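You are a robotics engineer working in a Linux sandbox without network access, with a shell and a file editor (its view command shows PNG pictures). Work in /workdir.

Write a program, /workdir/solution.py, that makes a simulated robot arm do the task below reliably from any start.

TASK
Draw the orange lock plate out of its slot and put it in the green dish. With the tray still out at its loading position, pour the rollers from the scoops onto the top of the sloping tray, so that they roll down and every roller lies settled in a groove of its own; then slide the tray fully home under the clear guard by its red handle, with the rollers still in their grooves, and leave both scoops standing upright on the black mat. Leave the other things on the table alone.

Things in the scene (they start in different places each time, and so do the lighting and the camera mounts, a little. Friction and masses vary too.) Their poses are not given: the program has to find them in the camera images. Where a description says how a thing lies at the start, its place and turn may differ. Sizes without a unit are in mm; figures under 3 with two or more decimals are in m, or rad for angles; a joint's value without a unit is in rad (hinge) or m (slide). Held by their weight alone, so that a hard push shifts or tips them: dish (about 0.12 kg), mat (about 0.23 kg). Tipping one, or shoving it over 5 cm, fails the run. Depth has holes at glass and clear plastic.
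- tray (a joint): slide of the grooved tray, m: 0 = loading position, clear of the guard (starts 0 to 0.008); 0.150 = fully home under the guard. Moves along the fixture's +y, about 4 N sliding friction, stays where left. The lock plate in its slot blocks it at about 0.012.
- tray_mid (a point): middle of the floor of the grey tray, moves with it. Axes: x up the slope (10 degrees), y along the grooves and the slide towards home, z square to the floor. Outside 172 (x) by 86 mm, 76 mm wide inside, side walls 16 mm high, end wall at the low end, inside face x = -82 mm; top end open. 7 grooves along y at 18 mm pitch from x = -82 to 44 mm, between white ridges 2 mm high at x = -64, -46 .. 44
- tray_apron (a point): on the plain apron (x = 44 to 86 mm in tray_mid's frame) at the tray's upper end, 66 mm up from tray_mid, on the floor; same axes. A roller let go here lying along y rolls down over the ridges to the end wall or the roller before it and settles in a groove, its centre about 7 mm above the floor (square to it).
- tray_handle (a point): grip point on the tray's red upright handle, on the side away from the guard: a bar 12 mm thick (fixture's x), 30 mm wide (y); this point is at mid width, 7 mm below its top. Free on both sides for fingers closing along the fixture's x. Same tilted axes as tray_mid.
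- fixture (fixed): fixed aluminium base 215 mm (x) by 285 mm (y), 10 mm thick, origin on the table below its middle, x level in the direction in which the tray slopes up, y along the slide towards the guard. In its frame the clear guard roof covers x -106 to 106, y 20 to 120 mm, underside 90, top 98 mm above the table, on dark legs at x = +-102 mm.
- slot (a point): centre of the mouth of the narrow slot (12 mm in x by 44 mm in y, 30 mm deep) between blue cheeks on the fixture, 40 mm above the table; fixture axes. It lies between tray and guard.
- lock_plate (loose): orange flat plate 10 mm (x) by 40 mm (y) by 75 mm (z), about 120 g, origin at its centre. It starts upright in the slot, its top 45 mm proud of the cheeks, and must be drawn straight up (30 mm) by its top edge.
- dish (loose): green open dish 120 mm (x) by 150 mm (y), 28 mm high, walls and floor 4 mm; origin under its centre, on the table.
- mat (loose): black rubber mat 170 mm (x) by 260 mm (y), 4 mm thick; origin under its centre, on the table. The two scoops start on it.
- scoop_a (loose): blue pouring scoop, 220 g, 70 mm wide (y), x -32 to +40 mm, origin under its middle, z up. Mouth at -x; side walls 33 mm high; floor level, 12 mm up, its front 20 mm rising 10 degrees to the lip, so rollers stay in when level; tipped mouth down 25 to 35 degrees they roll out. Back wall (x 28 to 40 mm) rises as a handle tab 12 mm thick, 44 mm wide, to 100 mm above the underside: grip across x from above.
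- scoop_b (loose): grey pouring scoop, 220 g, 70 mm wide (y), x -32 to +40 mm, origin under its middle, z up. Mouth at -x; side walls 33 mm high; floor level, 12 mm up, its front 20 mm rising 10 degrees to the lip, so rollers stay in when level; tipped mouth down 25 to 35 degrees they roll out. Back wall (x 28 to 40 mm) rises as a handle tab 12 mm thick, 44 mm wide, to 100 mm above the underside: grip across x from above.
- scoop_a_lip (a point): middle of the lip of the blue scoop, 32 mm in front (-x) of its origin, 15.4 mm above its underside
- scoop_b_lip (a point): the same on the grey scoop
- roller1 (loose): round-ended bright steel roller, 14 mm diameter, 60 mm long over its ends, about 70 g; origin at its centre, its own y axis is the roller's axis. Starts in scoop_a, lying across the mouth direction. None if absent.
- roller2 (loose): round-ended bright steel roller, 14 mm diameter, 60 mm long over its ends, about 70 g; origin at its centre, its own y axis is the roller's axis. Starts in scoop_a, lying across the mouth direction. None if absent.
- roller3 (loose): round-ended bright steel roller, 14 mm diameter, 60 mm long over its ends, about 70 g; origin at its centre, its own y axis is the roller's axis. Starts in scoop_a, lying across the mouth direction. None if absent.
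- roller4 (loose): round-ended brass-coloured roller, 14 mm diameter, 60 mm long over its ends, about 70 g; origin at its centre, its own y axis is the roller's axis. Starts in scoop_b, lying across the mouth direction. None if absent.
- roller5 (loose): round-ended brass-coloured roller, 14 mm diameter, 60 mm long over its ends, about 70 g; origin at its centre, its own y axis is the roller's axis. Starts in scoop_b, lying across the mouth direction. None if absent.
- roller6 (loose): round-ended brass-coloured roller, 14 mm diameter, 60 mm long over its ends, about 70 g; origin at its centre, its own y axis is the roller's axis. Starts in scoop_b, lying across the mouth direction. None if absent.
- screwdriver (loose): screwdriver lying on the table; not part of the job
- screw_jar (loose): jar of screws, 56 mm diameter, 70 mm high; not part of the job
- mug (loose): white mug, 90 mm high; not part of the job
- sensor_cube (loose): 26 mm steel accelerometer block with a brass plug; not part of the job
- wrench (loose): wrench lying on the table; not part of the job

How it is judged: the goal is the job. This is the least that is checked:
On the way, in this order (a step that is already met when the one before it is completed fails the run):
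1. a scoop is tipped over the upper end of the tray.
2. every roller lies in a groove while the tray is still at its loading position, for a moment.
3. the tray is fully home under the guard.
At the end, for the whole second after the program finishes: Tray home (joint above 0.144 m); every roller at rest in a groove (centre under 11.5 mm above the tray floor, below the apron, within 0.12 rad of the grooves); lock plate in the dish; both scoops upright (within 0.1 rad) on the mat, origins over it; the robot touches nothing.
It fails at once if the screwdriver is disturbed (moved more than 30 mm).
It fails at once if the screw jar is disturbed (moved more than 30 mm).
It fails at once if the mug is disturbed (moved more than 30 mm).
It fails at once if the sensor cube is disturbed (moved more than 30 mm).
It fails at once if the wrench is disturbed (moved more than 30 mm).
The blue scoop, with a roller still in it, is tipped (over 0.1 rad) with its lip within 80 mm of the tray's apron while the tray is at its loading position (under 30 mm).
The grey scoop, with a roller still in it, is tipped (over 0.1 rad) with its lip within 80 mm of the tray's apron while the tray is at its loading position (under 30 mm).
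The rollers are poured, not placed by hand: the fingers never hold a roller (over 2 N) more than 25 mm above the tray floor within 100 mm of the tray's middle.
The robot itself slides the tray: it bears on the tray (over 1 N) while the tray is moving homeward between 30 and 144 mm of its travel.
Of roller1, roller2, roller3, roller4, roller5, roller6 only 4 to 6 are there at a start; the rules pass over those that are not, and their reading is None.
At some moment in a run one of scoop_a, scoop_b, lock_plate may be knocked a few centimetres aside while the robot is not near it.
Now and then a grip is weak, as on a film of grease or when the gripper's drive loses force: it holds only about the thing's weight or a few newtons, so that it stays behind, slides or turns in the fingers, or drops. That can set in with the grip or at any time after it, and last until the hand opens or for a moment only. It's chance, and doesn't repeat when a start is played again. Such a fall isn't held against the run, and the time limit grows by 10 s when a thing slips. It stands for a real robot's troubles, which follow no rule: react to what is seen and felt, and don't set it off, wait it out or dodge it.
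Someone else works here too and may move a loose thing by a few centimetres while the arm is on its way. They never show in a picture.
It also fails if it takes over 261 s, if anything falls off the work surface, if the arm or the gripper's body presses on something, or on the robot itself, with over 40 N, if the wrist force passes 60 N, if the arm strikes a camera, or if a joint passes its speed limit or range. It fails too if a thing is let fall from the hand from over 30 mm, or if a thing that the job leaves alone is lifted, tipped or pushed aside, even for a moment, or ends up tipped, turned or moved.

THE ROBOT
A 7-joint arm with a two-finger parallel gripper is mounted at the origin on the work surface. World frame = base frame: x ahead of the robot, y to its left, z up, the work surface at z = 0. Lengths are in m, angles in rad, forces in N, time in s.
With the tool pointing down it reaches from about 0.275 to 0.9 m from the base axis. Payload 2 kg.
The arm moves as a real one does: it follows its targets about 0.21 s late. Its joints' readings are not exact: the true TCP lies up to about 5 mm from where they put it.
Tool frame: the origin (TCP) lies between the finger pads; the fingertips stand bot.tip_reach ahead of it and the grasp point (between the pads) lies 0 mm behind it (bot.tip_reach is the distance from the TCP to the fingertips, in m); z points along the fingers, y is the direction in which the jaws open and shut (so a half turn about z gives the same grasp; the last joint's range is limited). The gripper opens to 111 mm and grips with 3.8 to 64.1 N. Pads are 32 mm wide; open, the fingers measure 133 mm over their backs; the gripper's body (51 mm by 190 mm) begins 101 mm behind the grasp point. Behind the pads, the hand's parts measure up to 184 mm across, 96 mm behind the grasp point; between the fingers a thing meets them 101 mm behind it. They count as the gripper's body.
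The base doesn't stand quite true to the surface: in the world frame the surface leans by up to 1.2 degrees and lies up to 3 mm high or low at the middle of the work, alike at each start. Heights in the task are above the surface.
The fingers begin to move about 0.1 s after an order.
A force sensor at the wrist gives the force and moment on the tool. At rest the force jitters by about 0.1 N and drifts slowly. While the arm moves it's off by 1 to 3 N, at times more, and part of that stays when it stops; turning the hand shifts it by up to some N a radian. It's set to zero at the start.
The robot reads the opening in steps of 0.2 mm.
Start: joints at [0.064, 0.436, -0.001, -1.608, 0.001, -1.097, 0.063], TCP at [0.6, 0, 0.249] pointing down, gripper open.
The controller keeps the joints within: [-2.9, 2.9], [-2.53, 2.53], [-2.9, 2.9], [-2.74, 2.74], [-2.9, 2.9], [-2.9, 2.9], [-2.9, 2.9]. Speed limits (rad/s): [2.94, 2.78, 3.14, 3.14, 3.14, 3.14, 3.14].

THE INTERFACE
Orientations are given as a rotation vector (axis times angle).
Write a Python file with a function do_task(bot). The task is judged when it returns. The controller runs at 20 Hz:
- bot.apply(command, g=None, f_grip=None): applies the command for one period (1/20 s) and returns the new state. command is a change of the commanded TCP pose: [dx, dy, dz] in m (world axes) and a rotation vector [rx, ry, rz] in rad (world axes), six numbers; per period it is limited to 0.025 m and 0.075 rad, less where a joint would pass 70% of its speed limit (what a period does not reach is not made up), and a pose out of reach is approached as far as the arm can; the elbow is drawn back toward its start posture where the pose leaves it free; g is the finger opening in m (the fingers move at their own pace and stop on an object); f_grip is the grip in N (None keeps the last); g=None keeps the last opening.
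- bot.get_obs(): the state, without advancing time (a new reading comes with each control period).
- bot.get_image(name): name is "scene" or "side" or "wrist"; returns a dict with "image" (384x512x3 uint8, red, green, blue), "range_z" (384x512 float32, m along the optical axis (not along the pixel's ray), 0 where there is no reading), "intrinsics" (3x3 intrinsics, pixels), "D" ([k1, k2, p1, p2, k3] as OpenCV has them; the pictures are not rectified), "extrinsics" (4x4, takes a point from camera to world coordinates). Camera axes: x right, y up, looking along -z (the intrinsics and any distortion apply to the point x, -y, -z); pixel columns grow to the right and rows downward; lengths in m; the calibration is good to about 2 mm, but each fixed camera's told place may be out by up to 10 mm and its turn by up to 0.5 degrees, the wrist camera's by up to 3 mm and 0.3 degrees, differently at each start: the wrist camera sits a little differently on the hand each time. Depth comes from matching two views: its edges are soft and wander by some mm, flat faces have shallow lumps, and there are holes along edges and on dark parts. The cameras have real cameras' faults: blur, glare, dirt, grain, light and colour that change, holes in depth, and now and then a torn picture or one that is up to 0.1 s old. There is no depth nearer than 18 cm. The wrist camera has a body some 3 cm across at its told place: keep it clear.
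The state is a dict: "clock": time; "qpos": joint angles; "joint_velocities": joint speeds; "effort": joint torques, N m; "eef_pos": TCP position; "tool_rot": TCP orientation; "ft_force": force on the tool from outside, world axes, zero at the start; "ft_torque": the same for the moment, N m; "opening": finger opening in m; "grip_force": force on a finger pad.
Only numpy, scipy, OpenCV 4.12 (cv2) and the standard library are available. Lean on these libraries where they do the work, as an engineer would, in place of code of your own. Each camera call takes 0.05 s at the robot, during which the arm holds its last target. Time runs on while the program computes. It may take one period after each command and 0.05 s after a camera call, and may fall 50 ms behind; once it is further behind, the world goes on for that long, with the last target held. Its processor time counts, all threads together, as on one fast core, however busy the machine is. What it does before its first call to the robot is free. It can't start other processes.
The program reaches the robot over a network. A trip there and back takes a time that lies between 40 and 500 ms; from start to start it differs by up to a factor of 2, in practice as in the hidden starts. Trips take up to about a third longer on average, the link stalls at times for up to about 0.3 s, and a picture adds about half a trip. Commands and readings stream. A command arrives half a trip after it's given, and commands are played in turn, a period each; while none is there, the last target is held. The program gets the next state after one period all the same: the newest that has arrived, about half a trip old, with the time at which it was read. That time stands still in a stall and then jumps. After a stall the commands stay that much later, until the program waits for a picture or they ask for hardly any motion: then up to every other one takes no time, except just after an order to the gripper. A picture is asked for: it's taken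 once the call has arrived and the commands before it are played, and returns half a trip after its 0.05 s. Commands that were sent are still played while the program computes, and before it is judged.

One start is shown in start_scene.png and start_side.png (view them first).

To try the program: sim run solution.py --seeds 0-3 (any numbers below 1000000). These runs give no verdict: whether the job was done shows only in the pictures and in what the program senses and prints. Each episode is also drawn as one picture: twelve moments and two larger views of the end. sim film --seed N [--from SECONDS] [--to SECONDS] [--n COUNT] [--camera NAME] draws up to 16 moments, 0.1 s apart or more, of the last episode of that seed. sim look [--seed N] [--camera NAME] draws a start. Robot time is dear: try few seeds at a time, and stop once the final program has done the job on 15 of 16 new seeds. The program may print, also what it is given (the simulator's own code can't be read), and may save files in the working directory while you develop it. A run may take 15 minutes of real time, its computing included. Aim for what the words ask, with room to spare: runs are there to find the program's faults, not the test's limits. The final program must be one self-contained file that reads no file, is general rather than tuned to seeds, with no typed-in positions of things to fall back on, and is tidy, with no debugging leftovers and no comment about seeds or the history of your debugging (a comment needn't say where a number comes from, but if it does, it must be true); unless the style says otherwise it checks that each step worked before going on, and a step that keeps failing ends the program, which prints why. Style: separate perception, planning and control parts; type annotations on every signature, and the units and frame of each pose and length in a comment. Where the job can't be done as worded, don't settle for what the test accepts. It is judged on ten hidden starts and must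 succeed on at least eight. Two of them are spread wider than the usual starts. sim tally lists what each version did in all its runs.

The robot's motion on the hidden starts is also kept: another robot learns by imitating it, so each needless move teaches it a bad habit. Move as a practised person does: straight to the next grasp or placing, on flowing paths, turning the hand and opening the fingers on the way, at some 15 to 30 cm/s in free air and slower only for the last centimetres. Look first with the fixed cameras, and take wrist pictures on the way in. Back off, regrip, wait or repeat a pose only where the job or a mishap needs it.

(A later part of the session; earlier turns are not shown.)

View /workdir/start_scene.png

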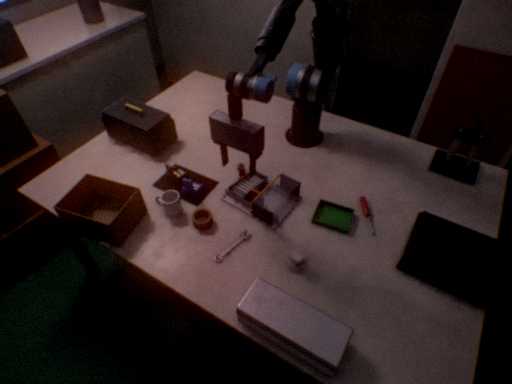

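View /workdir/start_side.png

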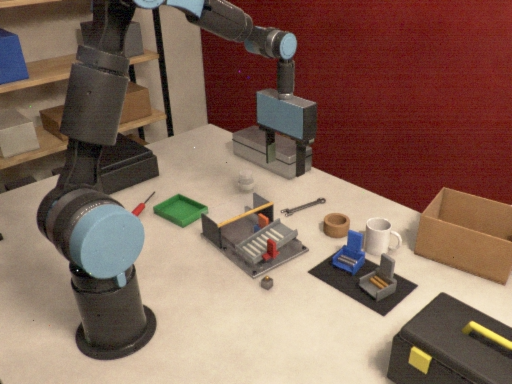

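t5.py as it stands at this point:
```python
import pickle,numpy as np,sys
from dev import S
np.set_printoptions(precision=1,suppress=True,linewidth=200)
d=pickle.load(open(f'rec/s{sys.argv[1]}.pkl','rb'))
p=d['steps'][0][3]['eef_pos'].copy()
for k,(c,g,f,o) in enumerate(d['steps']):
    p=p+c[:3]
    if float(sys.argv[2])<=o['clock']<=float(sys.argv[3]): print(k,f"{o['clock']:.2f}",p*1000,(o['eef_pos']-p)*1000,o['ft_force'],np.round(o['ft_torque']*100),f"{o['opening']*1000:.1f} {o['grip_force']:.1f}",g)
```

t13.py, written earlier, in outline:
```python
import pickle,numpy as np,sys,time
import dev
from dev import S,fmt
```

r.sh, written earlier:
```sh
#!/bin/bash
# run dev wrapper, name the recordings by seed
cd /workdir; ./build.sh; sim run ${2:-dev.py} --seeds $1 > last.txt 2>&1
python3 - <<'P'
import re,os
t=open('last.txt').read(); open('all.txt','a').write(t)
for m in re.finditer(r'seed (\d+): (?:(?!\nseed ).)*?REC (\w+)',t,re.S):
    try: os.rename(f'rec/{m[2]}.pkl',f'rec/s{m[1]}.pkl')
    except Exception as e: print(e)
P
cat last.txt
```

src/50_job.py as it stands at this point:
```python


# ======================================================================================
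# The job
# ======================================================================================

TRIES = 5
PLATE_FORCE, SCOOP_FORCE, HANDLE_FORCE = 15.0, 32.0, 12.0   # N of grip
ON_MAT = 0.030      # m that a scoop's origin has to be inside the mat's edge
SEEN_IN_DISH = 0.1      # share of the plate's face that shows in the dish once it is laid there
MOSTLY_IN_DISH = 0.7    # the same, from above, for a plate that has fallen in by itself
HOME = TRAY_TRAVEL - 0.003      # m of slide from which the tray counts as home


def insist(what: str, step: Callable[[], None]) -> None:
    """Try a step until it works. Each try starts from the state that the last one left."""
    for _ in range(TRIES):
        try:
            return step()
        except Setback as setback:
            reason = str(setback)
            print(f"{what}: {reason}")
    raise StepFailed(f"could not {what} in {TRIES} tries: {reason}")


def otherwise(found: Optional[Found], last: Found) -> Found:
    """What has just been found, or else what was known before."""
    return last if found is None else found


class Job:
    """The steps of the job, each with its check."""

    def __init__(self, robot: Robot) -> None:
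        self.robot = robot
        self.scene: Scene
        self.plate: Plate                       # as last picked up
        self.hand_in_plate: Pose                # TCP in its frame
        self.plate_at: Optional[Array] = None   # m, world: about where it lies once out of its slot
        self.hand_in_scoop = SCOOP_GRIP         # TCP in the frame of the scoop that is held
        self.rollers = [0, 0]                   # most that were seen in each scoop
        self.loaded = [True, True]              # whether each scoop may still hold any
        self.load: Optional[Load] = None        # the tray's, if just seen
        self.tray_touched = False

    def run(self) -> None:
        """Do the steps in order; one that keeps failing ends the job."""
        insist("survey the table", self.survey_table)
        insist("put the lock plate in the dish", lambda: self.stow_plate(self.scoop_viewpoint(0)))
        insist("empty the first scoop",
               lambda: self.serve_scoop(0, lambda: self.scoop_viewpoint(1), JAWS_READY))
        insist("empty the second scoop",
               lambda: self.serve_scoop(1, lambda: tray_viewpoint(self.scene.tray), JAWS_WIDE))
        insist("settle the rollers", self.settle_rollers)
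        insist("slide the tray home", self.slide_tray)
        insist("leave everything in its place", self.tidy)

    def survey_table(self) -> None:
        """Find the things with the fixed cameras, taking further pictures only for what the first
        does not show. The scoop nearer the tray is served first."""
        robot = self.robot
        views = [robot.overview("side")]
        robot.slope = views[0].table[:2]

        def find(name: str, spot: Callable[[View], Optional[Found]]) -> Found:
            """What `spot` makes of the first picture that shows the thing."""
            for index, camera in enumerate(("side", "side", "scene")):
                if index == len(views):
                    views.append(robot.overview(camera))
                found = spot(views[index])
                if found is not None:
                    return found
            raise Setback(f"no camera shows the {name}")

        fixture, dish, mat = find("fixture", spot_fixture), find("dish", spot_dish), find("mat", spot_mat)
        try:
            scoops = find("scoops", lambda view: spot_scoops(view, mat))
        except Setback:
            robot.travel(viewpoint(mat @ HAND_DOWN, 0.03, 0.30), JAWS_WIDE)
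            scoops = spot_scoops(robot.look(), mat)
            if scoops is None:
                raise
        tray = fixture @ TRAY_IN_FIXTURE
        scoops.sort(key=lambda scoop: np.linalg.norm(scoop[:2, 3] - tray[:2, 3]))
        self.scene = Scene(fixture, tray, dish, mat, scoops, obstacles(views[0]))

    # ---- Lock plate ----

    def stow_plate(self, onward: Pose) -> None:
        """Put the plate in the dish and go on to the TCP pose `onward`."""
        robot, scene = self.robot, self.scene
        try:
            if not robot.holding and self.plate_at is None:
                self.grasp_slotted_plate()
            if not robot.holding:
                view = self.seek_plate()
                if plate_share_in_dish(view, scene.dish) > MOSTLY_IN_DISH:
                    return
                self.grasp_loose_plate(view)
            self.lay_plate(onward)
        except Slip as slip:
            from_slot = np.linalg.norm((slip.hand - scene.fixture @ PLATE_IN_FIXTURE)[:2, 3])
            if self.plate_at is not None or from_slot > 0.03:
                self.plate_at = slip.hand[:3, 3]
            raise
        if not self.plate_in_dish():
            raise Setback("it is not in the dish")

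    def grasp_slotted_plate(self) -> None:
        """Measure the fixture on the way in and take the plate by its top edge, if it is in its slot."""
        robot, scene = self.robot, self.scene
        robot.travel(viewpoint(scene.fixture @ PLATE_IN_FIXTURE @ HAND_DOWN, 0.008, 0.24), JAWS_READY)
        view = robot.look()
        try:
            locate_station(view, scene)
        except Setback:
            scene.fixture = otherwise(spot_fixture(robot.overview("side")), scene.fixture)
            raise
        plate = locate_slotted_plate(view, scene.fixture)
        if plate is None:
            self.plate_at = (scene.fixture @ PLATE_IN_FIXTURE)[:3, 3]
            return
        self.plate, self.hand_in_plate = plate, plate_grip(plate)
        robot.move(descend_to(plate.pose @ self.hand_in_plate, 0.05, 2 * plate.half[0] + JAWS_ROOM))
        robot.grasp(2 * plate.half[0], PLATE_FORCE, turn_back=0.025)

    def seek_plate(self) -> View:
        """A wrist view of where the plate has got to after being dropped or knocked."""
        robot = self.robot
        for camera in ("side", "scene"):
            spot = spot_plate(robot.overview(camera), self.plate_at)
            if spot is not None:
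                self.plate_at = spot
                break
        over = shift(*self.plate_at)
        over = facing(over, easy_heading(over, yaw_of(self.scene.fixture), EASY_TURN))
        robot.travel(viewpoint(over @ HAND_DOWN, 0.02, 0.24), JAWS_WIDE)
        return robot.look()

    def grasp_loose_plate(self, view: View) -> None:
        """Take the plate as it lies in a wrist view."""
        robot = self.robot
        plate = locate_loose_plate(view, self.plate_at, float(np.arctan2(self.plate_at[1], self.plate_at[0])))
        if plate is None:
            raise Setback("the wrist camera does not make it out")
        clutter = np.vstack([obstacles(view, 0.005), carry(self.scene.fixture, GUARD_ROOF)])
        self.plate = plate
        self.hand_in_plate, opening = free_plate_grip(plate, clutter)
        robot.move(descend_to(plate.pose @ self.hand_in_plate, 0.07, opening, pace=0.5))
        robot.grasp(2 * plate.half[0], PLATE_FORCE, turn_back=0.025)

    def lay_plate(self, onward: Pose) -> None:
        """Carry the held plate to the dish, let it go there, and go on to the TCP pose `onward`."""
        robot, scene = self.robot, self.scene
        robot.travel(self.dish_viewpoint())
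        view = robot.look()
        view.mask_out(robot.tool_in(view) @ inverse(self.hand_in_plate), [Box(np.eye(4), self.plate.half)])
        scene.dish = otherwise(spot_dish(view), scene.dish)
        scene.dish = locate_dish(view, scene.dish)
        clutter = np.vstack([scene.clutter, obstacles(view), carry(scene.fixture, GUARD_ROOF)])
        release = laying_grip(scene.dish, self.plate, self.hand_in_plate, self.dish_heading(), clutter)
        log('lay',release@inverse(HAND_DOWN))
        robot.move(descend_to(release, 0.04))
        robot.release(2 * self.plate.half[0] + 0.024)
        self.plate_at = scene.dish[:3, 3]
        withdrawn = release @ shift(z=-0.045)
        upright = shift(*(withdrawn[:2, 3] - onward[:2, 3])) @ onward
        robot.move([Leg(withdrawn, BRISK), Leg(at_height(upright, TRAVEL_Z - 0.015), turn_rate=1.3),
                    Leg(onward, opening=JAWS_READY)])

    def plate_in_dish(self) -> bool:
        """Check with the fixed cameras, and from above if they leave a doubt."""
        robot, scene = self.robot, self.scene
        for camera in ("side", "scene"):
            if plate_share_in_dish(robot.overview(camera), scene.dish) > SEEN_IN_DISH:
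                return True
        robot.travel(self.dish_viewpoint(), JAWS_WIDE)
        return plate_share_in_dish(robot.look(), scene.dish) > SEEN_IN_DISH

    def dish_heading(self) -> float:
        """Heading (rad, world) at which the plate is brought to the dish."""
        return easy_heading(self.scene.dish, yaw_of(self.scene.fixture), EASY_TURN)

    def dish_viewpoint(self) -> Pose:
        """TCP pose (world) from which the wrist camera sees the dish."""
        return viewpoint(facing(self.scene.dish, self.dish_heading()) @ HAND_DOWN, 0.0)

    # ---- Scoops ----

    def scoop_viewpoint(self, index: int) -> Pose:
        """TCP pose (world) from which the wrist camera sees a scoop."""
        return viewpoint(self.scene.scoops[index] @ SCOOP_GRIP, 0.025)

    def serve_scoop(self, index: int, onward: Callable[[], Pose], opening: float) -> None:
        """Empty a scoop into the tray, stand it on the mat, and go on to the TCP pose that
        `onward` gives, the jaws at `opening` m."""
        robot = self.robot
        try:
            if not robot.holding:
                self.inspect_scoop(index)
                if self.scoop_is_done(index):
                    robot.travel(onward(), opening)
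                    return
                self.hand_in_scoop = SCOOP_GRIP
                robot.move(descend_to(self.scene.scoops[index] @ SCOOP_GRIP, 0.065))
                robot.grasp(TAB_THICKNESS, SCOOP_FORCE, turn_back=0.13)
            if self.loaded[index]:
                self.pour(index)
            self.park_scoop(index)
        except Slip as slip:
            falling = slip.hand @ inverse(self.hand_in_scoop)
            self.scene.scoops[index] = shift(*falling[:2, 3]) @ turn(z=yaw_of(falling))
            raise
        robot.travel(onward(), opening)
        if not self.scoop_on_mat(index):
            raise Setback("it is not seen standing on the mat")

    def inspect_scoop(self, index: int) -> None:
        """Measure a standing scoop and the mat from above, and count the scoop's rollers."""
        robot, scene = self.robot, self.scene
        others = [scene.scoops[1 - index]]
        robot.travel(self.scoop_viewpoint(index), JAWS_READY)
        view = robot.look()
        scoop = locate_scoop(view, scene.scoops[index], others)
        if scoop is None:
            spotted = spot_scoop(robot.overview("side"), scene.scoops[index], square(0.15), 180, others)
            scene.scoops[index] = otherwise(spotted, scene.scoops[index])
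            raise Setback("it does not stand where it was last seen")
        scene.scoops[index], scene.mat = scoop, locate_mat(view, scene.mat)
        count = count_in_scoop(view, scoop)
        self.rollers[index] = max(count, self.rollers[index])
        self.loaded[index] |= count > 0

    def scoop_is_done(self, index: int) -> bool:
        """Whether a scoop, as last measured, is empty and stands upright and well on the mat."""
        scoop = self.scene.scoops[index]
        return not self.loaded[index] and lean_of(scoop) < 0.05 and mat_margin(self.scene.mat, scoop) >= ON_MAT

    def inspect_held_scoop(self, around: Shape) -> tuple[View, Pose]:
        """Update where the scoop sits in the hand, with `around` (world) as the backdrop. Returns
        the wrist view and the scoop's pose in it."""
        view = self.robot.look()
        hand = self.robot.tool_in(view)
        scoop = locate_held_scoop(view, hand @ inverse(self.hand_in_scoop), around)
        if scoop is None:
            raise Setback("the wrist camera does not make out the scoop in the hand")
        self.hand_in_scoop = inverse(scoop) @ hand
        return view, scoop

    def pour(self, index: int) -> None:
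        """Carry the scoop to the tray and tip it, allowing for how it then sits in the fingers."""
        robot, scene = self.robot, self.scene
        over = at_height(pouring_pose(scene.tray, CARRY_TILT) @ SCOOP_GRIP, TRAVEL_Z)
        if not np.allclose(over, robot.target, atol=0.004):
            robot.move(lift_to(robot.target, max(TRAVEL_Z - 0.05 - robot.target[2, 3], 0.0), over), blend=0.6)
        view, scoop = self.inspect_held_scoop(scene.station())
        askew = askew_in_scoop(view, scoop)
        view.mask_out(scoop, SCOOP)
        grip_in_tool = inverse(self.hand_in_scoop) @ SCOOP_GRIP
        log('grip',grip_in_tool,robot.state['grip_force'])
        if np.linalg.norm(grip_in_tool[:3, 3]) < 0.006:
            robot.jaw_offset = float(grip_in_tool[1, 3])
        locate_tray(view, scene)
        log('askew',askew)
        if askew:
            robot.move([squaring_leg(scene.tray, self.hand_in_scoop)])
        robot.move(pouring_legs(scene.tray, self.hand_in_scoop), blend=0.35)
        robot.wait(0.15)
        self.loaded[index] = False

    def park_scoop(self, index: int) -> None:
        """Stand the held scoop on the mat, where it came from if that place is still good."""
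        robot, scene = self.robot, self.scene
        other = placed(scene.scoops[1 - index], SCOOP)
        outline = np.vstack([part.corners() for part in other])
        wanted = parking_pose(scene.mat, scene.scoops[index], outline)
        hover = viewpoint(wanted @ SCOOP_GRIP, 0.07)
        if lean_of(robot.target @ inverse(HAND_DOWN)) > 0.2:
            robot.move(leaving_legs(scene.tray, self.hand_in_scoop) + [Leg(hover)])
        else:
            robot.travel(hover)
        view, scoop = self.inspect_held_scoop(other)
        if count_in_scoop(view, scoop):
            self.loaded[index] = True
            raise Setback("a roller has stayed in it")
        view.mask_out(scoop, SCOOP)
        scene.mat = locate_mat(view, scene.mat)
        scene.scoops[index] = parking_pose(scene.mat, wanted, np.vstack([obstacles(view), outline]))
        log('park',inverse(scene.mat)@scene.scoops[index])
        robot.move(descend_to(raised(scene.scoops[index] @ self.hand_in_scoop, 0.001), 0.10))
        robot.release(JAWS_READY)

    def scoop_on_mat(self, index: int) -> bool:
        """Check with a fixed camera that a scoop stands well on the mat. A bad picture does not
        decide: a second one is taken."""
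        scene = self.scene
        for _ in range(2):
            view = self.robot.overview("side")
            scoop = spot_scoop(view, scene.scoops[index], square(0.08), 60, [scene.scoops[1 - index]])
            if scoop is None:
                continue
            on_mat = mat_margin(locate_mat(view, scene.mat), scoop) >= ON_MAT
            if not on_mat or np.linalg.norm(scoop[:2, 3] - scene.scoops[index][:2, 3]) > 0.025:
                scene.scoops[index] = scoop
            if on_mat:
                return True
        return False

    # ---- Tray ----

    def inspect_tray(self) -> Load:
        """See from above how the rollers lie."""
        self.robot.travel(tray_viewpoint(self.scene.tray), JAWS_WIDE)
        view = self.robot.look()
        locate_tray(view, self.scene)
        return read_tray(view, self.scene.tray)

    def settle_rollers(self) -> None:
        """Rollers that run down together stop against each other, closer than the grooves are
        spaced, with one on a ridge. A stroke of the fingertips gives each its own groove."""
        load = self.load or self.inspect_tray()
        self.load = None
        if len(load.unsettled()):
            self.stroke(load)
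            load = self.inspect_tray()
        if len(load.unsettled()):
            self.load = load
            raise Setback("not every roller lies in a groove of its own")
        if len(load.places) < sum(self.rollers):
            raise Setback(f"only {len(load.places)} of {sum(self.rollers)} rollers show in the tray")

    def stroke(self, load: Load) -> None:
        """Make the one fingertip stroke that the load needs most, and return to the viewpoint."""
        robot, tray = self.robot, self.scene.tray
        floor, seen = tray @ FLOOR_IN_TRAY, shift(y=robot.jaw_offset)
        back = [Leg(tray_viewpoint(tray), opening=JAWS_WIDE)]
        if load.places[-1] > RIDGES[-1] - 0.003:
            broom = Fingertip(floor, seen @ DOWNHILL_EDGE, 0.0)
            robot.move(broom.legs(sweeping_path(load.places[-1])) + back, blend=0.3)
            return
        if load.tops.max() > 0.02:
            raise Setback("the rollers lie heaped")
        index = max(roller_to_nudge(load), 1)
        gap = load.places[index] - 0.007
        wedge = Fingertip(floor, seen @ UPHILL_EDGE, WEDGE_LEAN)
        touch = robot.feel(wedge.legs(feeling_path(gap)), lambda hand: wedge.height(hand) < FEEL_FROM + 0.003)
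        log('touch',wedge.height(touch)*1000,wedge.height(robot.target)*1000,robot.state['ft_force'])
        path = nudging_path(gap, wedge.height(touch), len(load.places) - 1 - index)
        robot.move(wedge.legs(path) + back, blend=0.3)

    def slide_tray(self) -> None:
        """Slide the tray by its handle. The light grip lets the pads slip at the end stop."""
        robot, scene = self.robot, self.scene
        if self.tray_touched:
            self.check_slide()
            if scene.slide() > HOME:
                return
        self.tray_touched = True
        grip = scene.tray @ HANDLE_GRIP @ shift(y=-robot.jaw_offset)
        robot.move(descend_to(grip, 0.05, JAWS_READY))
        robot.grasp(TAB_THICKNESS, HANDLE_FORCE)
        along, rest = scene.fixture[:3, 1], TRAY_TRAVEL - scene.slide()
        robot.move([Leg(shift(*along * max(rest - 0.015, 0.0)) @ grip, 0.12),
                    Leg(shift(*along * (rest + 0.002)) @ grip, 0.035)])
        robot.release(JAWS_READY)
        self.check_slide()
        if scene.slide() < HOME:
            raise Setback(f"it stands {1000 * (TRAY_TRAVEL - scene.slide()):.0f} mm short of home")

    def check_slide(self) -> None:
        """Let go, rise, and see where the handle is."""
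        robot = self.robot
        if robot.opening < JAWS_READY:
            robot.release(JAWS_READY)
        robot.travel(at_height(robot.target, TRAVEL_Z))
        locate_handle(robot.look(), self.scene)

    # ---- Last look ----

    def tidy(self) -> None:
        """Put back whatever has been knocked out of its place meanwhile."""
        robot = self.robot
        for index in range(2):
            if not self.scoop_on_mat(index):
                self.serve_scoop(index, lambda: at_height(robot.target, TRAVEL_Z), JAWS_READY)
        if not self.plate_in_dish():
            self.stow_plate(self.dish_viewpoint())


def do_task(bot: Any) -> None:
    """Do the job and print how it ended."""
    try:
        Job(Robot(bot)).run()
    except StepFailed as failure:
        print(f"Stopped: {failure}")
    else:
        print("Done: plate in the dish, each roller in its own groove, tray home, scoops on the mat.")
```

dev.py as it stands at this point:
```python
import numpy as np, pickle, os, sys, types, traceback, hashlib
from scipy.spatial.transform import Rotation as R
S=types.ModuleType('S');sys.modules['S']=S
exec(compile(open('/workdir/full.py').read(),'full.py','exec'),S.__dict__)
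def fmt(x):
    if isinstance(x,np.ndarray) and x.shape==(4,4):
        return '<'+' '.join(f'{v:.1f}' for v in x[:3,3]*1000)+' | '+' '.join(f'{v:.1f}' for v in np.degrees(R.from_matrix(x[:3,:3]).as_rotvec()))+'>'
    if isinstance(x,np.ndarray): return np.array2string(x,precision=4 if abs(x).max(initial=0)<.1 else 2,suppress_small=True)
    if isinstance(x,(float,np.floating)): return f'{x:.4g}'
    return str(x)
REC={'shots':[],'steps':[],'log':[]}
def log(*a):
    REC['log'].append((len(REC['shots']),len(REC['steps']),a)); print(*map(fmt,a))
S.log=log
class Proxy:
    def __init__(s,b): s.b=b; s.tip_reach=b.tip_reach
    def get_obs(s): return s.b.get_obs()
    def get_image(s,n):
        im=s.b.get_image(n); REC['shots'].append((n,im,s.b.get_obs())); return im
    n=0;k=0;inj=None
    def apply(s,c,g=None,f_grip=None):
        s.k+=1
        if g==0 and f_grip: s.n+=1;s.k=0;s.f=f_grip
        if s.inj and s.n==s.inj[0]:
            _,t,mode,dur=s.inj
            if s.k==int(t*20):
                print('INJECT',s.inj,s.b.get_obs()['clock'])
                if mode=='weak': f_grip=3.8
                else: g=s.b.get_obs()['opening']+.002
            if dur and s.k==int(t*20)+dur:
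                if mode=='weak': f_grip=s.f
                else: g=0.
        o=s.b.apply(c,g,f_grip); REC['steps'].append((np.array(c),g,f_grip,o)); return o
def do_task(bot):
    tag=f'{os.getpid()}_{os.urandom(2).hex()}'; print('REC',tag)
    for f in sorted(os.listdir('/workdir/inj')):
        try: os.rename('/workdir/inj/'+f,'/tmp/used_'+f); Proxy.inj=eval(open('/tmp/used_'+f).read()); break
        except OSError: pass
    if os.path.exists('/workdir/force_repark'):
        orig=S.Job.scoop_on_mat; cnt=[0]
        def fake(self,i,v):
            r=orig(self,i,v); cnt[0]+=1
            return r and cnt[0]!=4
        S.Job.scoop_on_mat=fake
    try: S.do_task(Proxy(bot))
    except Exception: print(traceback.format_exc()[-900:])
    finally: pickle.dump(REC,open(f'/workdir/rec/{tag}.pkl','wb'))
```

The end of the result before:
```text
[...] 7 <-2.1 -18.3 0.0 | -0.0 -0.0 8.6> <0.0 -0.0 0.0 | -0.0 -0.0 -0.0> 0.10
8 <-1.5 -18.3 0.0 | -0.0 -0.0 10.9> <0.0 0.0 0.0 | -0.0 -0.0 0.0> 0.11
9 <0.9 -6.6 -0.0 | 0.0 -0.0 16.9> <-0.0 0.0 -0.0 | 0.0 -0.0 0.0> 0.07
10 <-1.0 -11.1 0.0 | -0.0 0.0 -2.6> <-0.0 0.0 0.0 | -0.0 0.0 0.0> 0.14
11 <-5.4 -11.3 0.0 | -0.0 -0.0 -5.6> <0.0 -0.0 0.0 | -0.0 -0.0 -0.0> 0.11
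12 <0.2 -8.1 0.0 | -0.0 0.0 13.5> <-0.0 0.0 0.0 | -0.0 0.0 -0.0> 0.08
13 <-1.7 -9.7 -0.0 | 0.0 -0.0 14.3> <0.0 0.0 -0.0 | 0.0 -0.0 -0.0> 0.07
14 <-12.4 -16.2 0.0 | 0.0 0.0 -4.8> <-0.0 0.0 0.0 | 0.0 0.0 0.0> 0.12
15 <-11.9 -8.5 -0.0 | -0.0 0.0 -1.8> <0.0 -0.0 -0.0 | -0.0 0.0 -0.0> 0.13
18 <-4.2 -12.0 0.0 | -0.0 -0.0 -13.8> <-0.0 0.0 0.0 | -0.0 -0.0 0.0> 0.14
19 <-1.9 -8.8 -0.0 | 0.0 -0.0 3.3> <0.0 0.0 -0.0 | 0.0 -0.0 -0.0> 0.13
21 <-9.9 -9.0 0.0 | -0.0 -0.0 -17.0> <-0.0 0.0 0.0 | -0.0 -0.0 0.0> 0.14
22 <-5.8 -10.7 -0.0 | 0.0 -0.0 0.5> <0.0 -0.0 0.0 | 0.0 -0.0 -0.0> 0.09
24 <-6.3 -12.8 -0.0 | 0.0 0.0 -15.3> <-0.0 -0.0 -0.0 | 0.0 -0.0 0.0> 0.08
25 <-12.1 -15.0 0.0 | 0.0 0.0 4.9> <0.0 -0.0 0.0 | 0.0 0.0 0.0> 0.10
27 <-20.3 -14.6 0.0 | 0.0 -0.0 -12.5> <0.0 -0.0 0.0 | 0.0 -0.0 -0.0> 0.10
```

```bash
cd /workdir && python3 - <<'P'
t=open('src/50_job.py').read()
a='''        return not self.loaded[index] and lean_of(scoop) < 0.05 and mat_margin(self.scene.mat, scoop) >= ON_MAT
'''
b='''        stands_well = lean_of(scoop) < 0.05 and mat_margin(self.scene.mat, scoop) >= ON_MAT
        return stands_well and not self.loaded[index]
'''
assert a in t; open('src/50_job.py','w').write(t.replace(a,b))
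t=open('dev.py').read()
t=t.replace("def fake(self,i,v):\n            r=orig(self,i,v)","def fake(self,i):\n            r=orig(self,i)").replace("cnt[0]!=4\n","cnt[0] not in (1,3)\n        o2=S.spot_scoops; S.spot_scoops=lambda v,m:None if v.noise>.002 else o2(v,m)\n")
open('dev.py','w').write(t)
P
touch force_repark; ./r.sh 210 >/dev/null; rm force_repark; grep -vE "^    (look|mat |tray|grasp|grip)" last.txt
```

```text
seed 210: stopped at 54.38 s: the force at the wrist passed 60 N (54.38 s, 1.69 s of it while the program computed)
  peaks (forces smoothed over 0.04 s; joint_speed as a share of its limit): {'wrist_N': 73.82, 'joint_speed': 0.48}; upsets: ['dish was moved 23 mm at 9.6 s', 'scoop_b knocked at 36.0 s']
  printed:
    REC 15223_56bc
    survey fixture 0.4069
    survey dish 122 [0.49 0.44 0.03]
    survey mat 0.6869
     spot scoop 0.6492 <2.6 -66.3 -9.0 | -0.4 0.1 10.0>
     spot scoop 0.5527 <-2.8 60.1 -9.8 | -0.4 0.1 -0.0>
    station 0.5022 0.9983 -0.006064 <569.5 140.1 1.0 | 0.0 0.3 2.9> <-0.0 -85.2 45.0 | 0.0 0.0 -0.3>
    slotted 144
    survey dish 147.5 [0.48 0.41 0.02]
    dish 0.7532 0.9982 <480.7 425.7 2.7 | -0.0 0.3 14.7> <5.5 10.8 0.0 | 0.0 -0.0 14.7>
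    lay <487.7 426.1 55.5 | -1.1 45.3 2.5>
    in dish 1655
    scoop 0.6612 0.9868 <483.0 -123.0 3.4 | 0.1 0.4 -3.0> <0.1 0.2 -1.1 | -0.1 0.1 -0.4> <-0.3 -0.2 0.0 | -0.5 0.2 -0.1>
    in scoop 943 1.009
    held 0.9957 <-2.4 -0.3 -0.8 | -0.1 -0.1 0.4>
    askew False
    held 0.9969 <-0.1 -0.1 0.0 | -0.2 0.6 0.0>
    in scoop 1885 0
    park <-9.9 70.2 4.0 | -0.0 0.0 -6.0>
     spot scoop 0.4191 <-6.4 5.7 13.9 | 0.5 -0.0 0.0>
    empty the first scoop: it is not seen standing on the mat
    scoop 0.5897 0.9773 <482.2 -120.8 3.1 | 0.1 0.4 -3.1> <0.8 -0.3 -1.3 | 0.0 0.0 -0.1> <0.0 -0.4 -0.1 | -1.2 -0.1 -0.2>
    in scoop 940 0
    scoop 0.658 0.9639 <495.2 -251.5 2.6 | 0.2 0.3 14.0> <-0.8 -0.3 -1.4 | 0.0 -0.0 0.5> <-0.6 -0.6 -0.1 | -1.1 0.5 -0.4>
    in scoop 977 2.934
    held 0.991 <-2.5 -0.1 -1.1 | -0.2 0.4 0.2>
    askew False
    held 0.9974 <-0.1 -0.0 -0.2 | -0.2 0.6 0.0>
    in scoop 1873 0
    park <-0.0 -31.2 4.0 | 0.0 0.0 11.0>
     spot scoop 0.5131 <1.4 5.9 13.6 | 0.4 -0.2 10.0>
    load [-74.  -60.5 -46.  -33.5] [13.67 15.57 15.69 14.96] [ 1.14 -2.28 -2.28 -1.14] [2 3]
    touch 14.9 12.3 [-0.55 -1.55  5.4 ]
    load [-74.  -57.  -39.  -20.5] [13.7  14.04 14.   13.85] [ 0.   -1.14  0.   -1.14] []
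seed 210 drawn, picture: /workdir/pics/film_72_210.png
1 run
```

```bash
cd /workdir && tail -12 last.txt; ls rec/s210.pkl; python3 t5.py 210 50.5 55 | cut -c1-140; sim film --seed 210 --from 52.8 --to 54.4 --n 8 --camera wrist
```

```text
    park <-0.0 -31.2 4.0 | 0.0 0.0 11.0>
     spot scoop 0.5131 <1.4 5.9 13.6 | 0.4 -0.2 10.0>
    mat 0.9333 <-3.0 40.2 14.1 | 0.4 -0.1 0.0>
    look 48.3 <0.9 -0.5 -0.9 | 0.0 0.1 0.1> [-0.0061  0.0015  0.0004] [-0.77 -1.64  0.09]
    tray 0.9756 <-1.3 0.7 -0.4 | 0.0 -0.0 -0.0>
    load [-74.  -60.5 -46.  -33.5] [13.67 15.57 15.69 14.96] [ 1.14 -2.28 -2.28 -1.14] [2 3]
    touch 14.9 12.3 [-0.55 -1.55  5.4 ]
    look 53.42 <-1.7 0.0 0.4 | -0.3 0.1 -0.1> [-0.0061  0.0011  0.0004] [-0.36 -1.52  0.35]
    tray 0.9752 <0.2 0.1 -0.0 | 0.0 -0.0 -0.0>
    load [-74.  -57.  -39.  -20.5] [13.7  14.04 14.   13.85] [ 0.   -1.14  0.   -1.14] []
seed 210 drawn, picture: /workdir/pics/film_72_210.png
1 run
rec/s210.pkl
909 50.52 [511.7  52.4  60.5] [0.2 0.  2.7] [-0.5 -1.5  5.4] [ 6. -7. -6.] 0.5 2.6 None
910 50.58 [511.7  52.4  60.5] [0.4 0.  2.6] [-0.3 -1.6  6.4] [ 3. -6. -5.] 0.5 3.1 None
911 50.62 [512.   52.4  60.4] [0.4 0.  2.5] [ 0.2 -1.7  8. ] [ 3. -6. -3.] 0.5 3.9 None
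912 50.67 [512.6  52.5  60.3] [0.1 0.  2.5] [ 0.4 -1.6  9.6] [ 2. -5. -3.] 0.5 4.8 None
913 50.73 [513.6  52.5  60.2] [-0.5  0.   2.5] [ 0.7 -1.6 11.2] [ 2. -5. -3.] 0.5 5.6 None
914 50.77 [514.8  52.6  60.1] [-1.4 -0.   2.6] [ 0.4 -1.8 11.8] [-1. -3. -2.] 0.5 5.9 None
915 50.83 [516.   52.6  59.9] [-2.3 -0.1  2.7] [ 1.  -1.9 11.8] [ 4. -6. -2.] 0.5 5.9 None
916 50.87 [517.3  52.7  59.8] [-3.3 -0.1  2.8] [ 0.8 -1.8 11.6] [ 3. -6. -3.] 0.5 5.8 None
917 50.92 [518.5  52.8  59.6] [-3.8 -0.2  2.8] [ 0.7 -1.4 10.4] [ -3. -11.   1.] 0.5 5.3 None
918 50.98 [519.7  52.8  59.4] [-4.  -0.2  2.8] [ 0.7 -2.   9.7] [ -8. -18.   2.] 0.5 4.8 None
919 51.02 [521.   52.9  59.2] [-4.3 -0.2  2.8] [ 0.9 -2.2  8.5] [ -8. -27.   1.] 0.5 4.3 None
920 51.07 [522.2  52.9  58.9] [-4.8 -0.2  2.8] [ 0.6 -2.4  8.2] [-10. -21.   1.] 0.5 4.3 None
921 51.12 [523.4  53.   58.7] [-4.9 -0.2  2.8] [ 0.3 -1.8  6.9] [-11. -28.   1.] 0.5 3.6 None
922 51.18 [524.6  53.   58.4] [-4.8 -0.2  2.7] [ 0.6 -2.6  4.4] [-13. -38.   1.] 0.5 2.5 None
923 51.23 [525.7  53.1  58.3] [-5.1 -0.2  2.5] [ 0.  -1.9  5.5] [ -5. -19.  -1.] 0.5 2.6 None
924 51.27 [526.8  53.1  58.4] [-5.6 -0.1  2.1] [-0.3 -1.6  3.9] [ -5. -25.  -2.] 0.5 1.8 None
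925 51.31 [527.8  53.2  58.8] [-5.8 -0.1  1.4] [-0.5 -1.3  1.7] [ -3. -28.  -2.] 0.5 0.8 None
926 51.37 [528.7  53.2  59.4] [-5.8 -0.   0.3] [-1.  -1.8  1.6] [  1. -17.  -3.] 0.5 0.8 None
927 51.43 [529.5  53.3  60.1] [-6.  -0.  -0.7] [-2.2 -1.1  5.7] [12. 31. -7.] 0.5 2.8 None
928 51.48 [530.4  53.3  60.7] [-6.3 -0.1 -1.4] [-2.5 -0.6  6.6] [14. 43. -9.] 0.5 3.2 None
929 51.53 [531.2  53.3  61.4] [-5.7 -0.  -2. ] [-2.2 -1.1  6.5] [12. 34. -7.] 0.5 3.1 None
930 51.58 [531.6  53.4  62. ] [-5.2 -0.  -2.4] [-4.1 -1.5  6. ] [ 9. 76. -4.] 0.5 3.4 None
931 51.62 [531.6  53.4  62.6] [-4.6 -0.  -2.7] [-4.  -1.8  1.9] [ 0. 39. -2.] 0.5 1.4 None
932 51.68 [531.   53.3  63.1] [-3.  -0.1 -2.9] [-1.8 -2.3  0.7] [-3.  8. -2.] 0.5 0.8 None
933 51.73 [530.1  53.3  63.5] [-0.6 -0.  -2.9] [-1.7 -2.   0.6] [-1. -9. -2.] 0.5 0.5 None
934 51.78 [529.1  53.2  63.9] [ 1.4  0.  -2.7] [-1.9 -1.9  0.7] [-2. -2. -3.] 0.5 0.7 None
935 51.81 [528.1  53.2  64.4] [ 2.7  0.1 -2.8] [-2.2 -1.9  0.6] [-1. -1. -3.] 0.5 0.7 None
936 51.88 [527.1  53.2  64.8] [ 4.2  0.2 -2.8] [-1.5 -1.8  0.2] [  2. -18.  -1.] 0.5 0.3 None
937 51.93 [526.1  53.1  65.2] [ 5.1  0.2 -3. ] [-1.5 -1.7  0.1] [ -1. -15.  -2.] 0.5 0.3 None
938 51.98 [525.1  53.1  65.6] [ 6.1  0.2 -3. ] [-1.  -2.   0.2] [  1. -15.  -2.] 0.5 0.3 None
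939 52.02 [524.1  53.   66.3] [ 6.7  0.2 -3.2] [-1.  -1.8 -0.1] [  1. -20.  -4.] 0.5 0.2 None
940 52.08 [523.2  53.   67.5] [ 6.5  0.1 -3.5] [-1.3 -1.5 -0. ] [ -1. -23.  -3.] 0.5 0.1 None
941 52.12 [522.5  52.9  69.4] [ 6.3 -0.  -4.8] [-1.2 -1.2  0.2] [ -1. -25.  -2.] 0.5 0.1 None
942 52.17 [521.9  52.9  71.9] [ 5.8 -0.1 -6.6] [-0.9 -1.6  0.3] [ -3. -31.  -3.] 0.5 0.0 None
943 52.23 [521.3  52.9  75.3] [ 5.3 -0.  -9.1] [-0.8 -1.7 -0.1] [ -2. -26.  -1.] 0.5 0.1 None
944 52.28 [520.5  52.8  80.3] [  5.2   0.1 -13.4] [-1.3 -2.4  0.3] [ -0. -30.  -2.] 0.5 0.0 None
945 52.28 [519.4  52.5  88. ] [  6.3   0.4 -21.1] [-1.3 -2.4  0.3] [ -0. -30.  -2.] 0.5 0.0 None
946 52.38 [518.6  51.   98.2] [  5.7   1.9 -28.9] [-1.1 -2.  -0.6] [ -1. -34.  -2.] 0.5 0.0 None
947 52.42 [518.9  47.7 109.7] [  4.6   5.2 -38.7] [-0.5 -2.2 -0.6] [ -1. -33.  -2.] 0.5 0.0 None
948 52.48 [520.7  42.1 121.3] [  1.8  10.7 -47.4] [-1.4 -1.5 -0.9] [ -1. -31.  -3.] 0.5 0.0 None
949 52.53 [523.9  34.8 132.4] [ -2.4  17.9 -53.8] [-0.8 -0.8 -0.7] [  0. -33.  -4.] 0.5 0.0 0.108
950 52.58 [527.6  26.8 143.1] [ -7.1  25.5 -58.9] [-0.9 -1.3 -0.2] [  4. -33.  -2.] 0.5 0.0 None
951 52.63 [531.4  18.6 153.8] [-11.4  32.7 -62.2] [-1.2 -1.8 -1.2] [  3. -30.  -3.] 0.5 0.0 None
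952 52.67 [535.3  10.4 164.5] [-14.9  39.3 -65.5] [-1.9 -2.2 -0.2] [  6. -29.  -4.] 0.5 0.0 None
953 52.73 [539.    2.5 174.8] [-17.5  43.6 -64.1] [-2.2 -1.8  1.3] [  4. -23.  -5.] 6.8 0.0 None
954 52.77 [542.2  -4.4 183.7] [-19.1  46.5 -64.1] [-1.8 -1.4  0.7] [  5. -23.  -3.] 16.3 0.0 None
955 52.83 [544.5  -9.2 190.1] [-18.1  44.5 -57.7] [-0.9 -0.5 -0.5] [  3. -19.  -2.] 31.8 0.0 None
956 52.88 [545.7 -11.9 193.6] [-16.1  40.1 -50.1] [-1.2  0.2  0.3] [  2. -19.  -3.] 46.0 0.0 None
957 52.92 [546.2 -12.9 194.8] [-13.8  34.7 -42.1] [-1.2 -2.4 -0.6] [ -1. -13.  -3.] 57.9 0.0 None
958 52.98 [546.2 -13.  195. ] [-10.   26.  -29.9] [-1.2 -1.8  0.4] [ -4. -10.  -2.] 74.9 0.0 None
959 53.03 [546.2 -13.  195. ] [ -7.   18.8 -20.2] [-1.6 -2.5 -0.1] [-6. -8. -4.] 89.4 0.0 None
960 53.08 [546.2 -13.  195. ] [ -4.5  12.7 -11.9] [-0.8 -3.8  1.3] [-7. -5. -3.] 101.2 0.0 None
961 53.13 [546.2 -13.  195. ] [-2.6  8.  -5.7] [-0.4 -2.7  1.5] [-9. -2. -5.] 105.5 0.0 None
962 53.18 [546.2 -13.  195. ] [-1.3  4.8 -1.8] [-0.8 -2.9  1.7] [-8. -2. -5.] 107.1 0.0 None
963 53.23 [546.2 -13.  195. ] [-0.5  3.  -0.2] [-0.7 -2.   0.4] [-4. -1. -5.] 107.6 0.0 None
964 53.55 [546.2 -13.  194.7] [ 0.1  0.8 -0.5] [-0.5 -1.8  0.2] [ 1. -3. -3.] 108.0 0.0 0.041999999999999996
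965 53.60 [546.3 -13.  193.5] [0.1 0.7 0.7] [-0.8 -1.7  0. ] [ 0. -2. -4.] 108.0 0.0 None
966 53.65 [546.4 -13.  190.4] [0.  0.5 3.8] [-0.9 -2.  -0.1] [-1. -2. -4.] 108.0 0.0 None
967 53.70 [546.6 -13.  184.8] [-0.2  0.3  9.5] [-0.8 -2.   0.1] [-1.  0. -2.] 104.6 0.0 None
968 53.75 [546.9 -13.  176.5] [-0.4  0.2 17.9] [-0.7 -1.6  0.1] [ 1.  0. -4.] 94.3 0.0 None
969 53.80 [547.2 -13.  165.8] [-0.5  0.1 28.3] [-1.3 -1.6  0.1] [-1. -1. -2.] 81.2 0.0 None
970 53.83 [547.6 -12.9 153.9] [-0.6  0.  40. ] [-1.  -2.1  0.5] [-0.  1. -2.] 71.9 0.0 None
971 53.89 [548.  -12.9 141.8] [-0.4 -0.  50.1] [-1.  -2.   1.1] [ 0.  1. -5.] 55.3 0.0 None
972 53.93 [548.2 -12.9 130.6] [-0.1 -0.1 58.3] [-1.6 -1.   1.1] [ 1.  1. -4.] 47.4 0.0 None
973 54.00 [548.4 -12.9 120.7] [ 0.4 -0.1 59.9] [-1.6 -2.2  1.3] [ 1. -2. -5.] 43.4 0.0 None
974 54.03 [548.5 -12.9 112.1] [ 0.4 -0.1 62.8] [-1.1 -2.1  1.2] [ 2. -2. -3.] 42.7 0.0 None
975 54.10 [548.5 -12.9 104.8] [ 0.5 -0.3 56.7] [-2.1 -1.9  1.6] [ 2. -1. -3.] 42.2 0.0 None
976 54.15 [548.5 -12.9  98.7] [ 0.4 -0.5 51.9] [-1.  -1.8 -0.4] [ 1. -1. -2.] 42.0 0.0 None
977 54.17 [548.5 -12.9  93.7] [ 0.3 -0.6 51.5] [-1.5 -1.1  0.1] [-0. -2. -2.] 42.0 0.0 None
978 54.23 [548.5 -12.9  89.6] [ 0.1 -0.9 43.3] [-0.1 -1.1  0.4] [-0. -0. -4.] 42.0 0.0 None
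979 54.29 [548.5 -12.9  86.4] [-0.2 -1.1 35.4] [-0.2 -2.7 -0. ] [-1. -1. -2.] 42.0 0.0 None
picture: /workdir/pics/part_8_210.png
```

View /workdir/pics/part_8_210.png

```bash
cd /workdir && cat > t20.py <<'P'
from t13 import *
import glob,cv2
from scipy.spatial.transform import Rotation as R
for f in sorted(glob.glob('rec/s*.pkl')):
    d=pickle.load(open(f,'rb'))
    print(f,[ '%.1f'%(a[1][1,3]*1000) for k,_,a in d['log'] if a[0]=='grip'],['%.1f'%(a[2][0,3]*1000) for k,_,a in d['log'] if a[0]=='held'],[fmt(a[3]) for k,_,a in d['log'] if a[0]=='grasp'][-1:])
d=pickle.load(open('rec/s210.pkl','rb')); cv2.imwrite('pics/a.png',cv2.resize(d['shots'][-1][1]['image'][...,::-1],None,fx=2,fy=2))
P
python3 t20.py
```

View /workdir/pics/a.png

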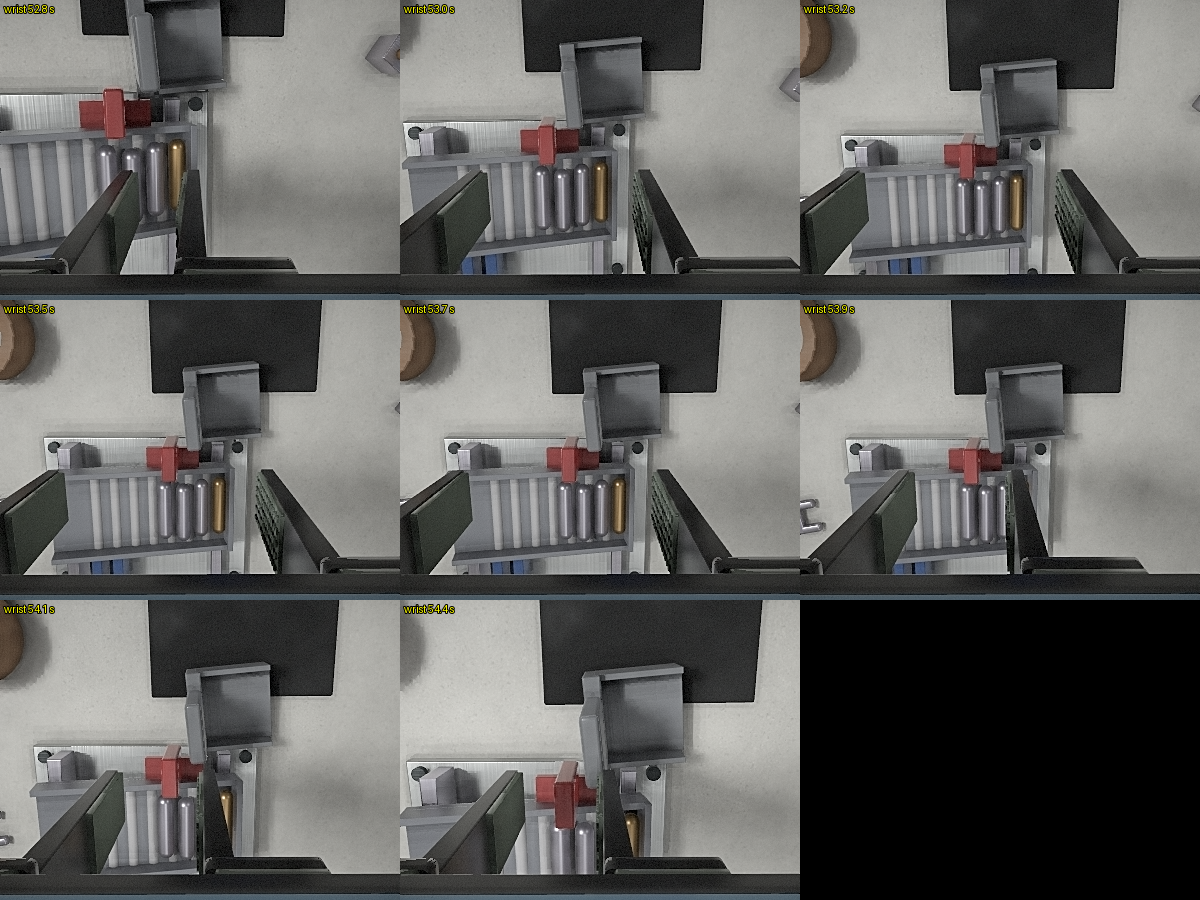

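```text
rec/s1.pkl ['-1.5', '-1.2'] ['1.3', '-0.3', '1.5', '-0.4'] ['[-5.83  1.83  7.66]']
rec/s10.pkl ['-1.5', '-1.2'] ['1.6', '-0.7', '1.2', '-0.4'] ['[-0.52  2.58  9.08]']
rec/s11.pkl ['2.1', '2.2'] ['-2.1', '-0.2', '-2.0', '-0.1'] ['[-3.63  1.86  8.67]']
rec/s12.pkl ['0.3', '0.2'] ['-0.6', '0.1', '-0.4', '-0.3'] ['[-0.43  2.34  5.57]']
rec/s13.pkl ['2.8', '2.6'] ['-2.4', '-0.2', '-2.6', '0.1'] ['[1.15 2.08 5.29]']
rec/s14.pkl ['1.4', '1.5'] ['-1.4', '0.0', '-1.5', '-0.2'] ['[-3.71  0.9   7.08]']
rec/s15.pkl ['-2.1', '-2.4'] ['2.0', '-0.2', '1.9', '-0.3'] ['[-0.96 -3.3   9.69]']
rec/s16.pkl [] [] ['[-3.91  3.83  9.76]']
rec/s17.pkl [] [] ['[-0.36  0.3  15.77]']
rec/s18.pkl ['1.4', '1.8'] ['-0.6', '-0.4', '-1.5', '-0.1'] ['[-1.14  3.41 10.82]']
rec/s19.pkl ['-1.0', '-0.4'] ['0.8', '-0.2', '0.8', '0.1'] ['[-1.78  0.85  9.14]']
rec/s2.pkl ['0.8', '1.3'] ['-1.3', '-0.3', '-1.4', '-0.2'] ['[-3.21  0.01  8.47]']
rec/s20.pkl ['0.6'] ['-0.6', '-0.3'] ['[ 2.93  0.38 16.32]']
rec/s21.pkl ['1.5', '1.4'] ['-1.2', '-0.3', '-1.3', '0.3'] ['[-3.69 -0.99  9.66]']
rec/s210.pkl ['2.5', '2.1'] ['-2.4', '-0.1', '-2.5', '-0.1'] ['[ 1.32 -0.79  3.61]']
rec/s22.pkl ['1.1'] ['-1.3', '-0.2'] ['[-0.22  3.24  8.63]']
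rec/s23.pkl [] [] ['[-3.82 -4.6   6.9 ]']
rec/s24.pkl ['-1.5', '-1.0'] ['1.9', '-0.3', '1.9', '-0.2'] ['[-1.75  1.96  4.19]']
rec/s25.pkl ['-1.1', '-1.6'] ['1.9', '-0.4', '2.2', '-0.9'] ['[-1.89  0.59  4.98]']
rec/s26.pkl [] [] ['[-3.32  1.25 16.05]']
rec/s27.pkl ['2.1', '3.0'] ['-2.7', '-0.5', '-3.0', '-0.3', '-3.1'] ['[-3.47 -0.13  5.17]']
rec/s3.pkl ['0.3', '-0.0'] ['-0.6', '-0.2', '-0.4', '-0.5'] ['[-0.74 -0.96  7.5 ]']
rec/s4.pkl ['0.7', '0.7'] ['-1.1', '0.0', '-0.9', '-0.2'] ['[-1.96  5.89 10.69]']
rec/s5.pkl ['1.6', '1.6'] ['-1.5', '-0.2', '-1.3', '-0.5'] ['[ 1.26 -1.23  7.21]']
rec/s6.pkl ['1.8', '1.2'] ['-1.2', '-0.7', '-1.2', '-0.4'] ['[-1.57 -4.52  8.43]']
rec/s7.pkl ['0.3', '0.3'] ['-0.1', '-0.1', '-0.1', '-0.0'] ['[-4.63 -1.68 10.73]']
rec/s8.pkl ['0.2', '0.3'] ['-0.1', '0.4', '-0.3', '-0.1'] ['[-3.63  6.32  7.15]']
rec/s9.pkl ['2.3', '1.9'] ['-1.9', '-0.5', '-2.1', '-0.0'] ['[-3.97 -1.53  5.84]']
```

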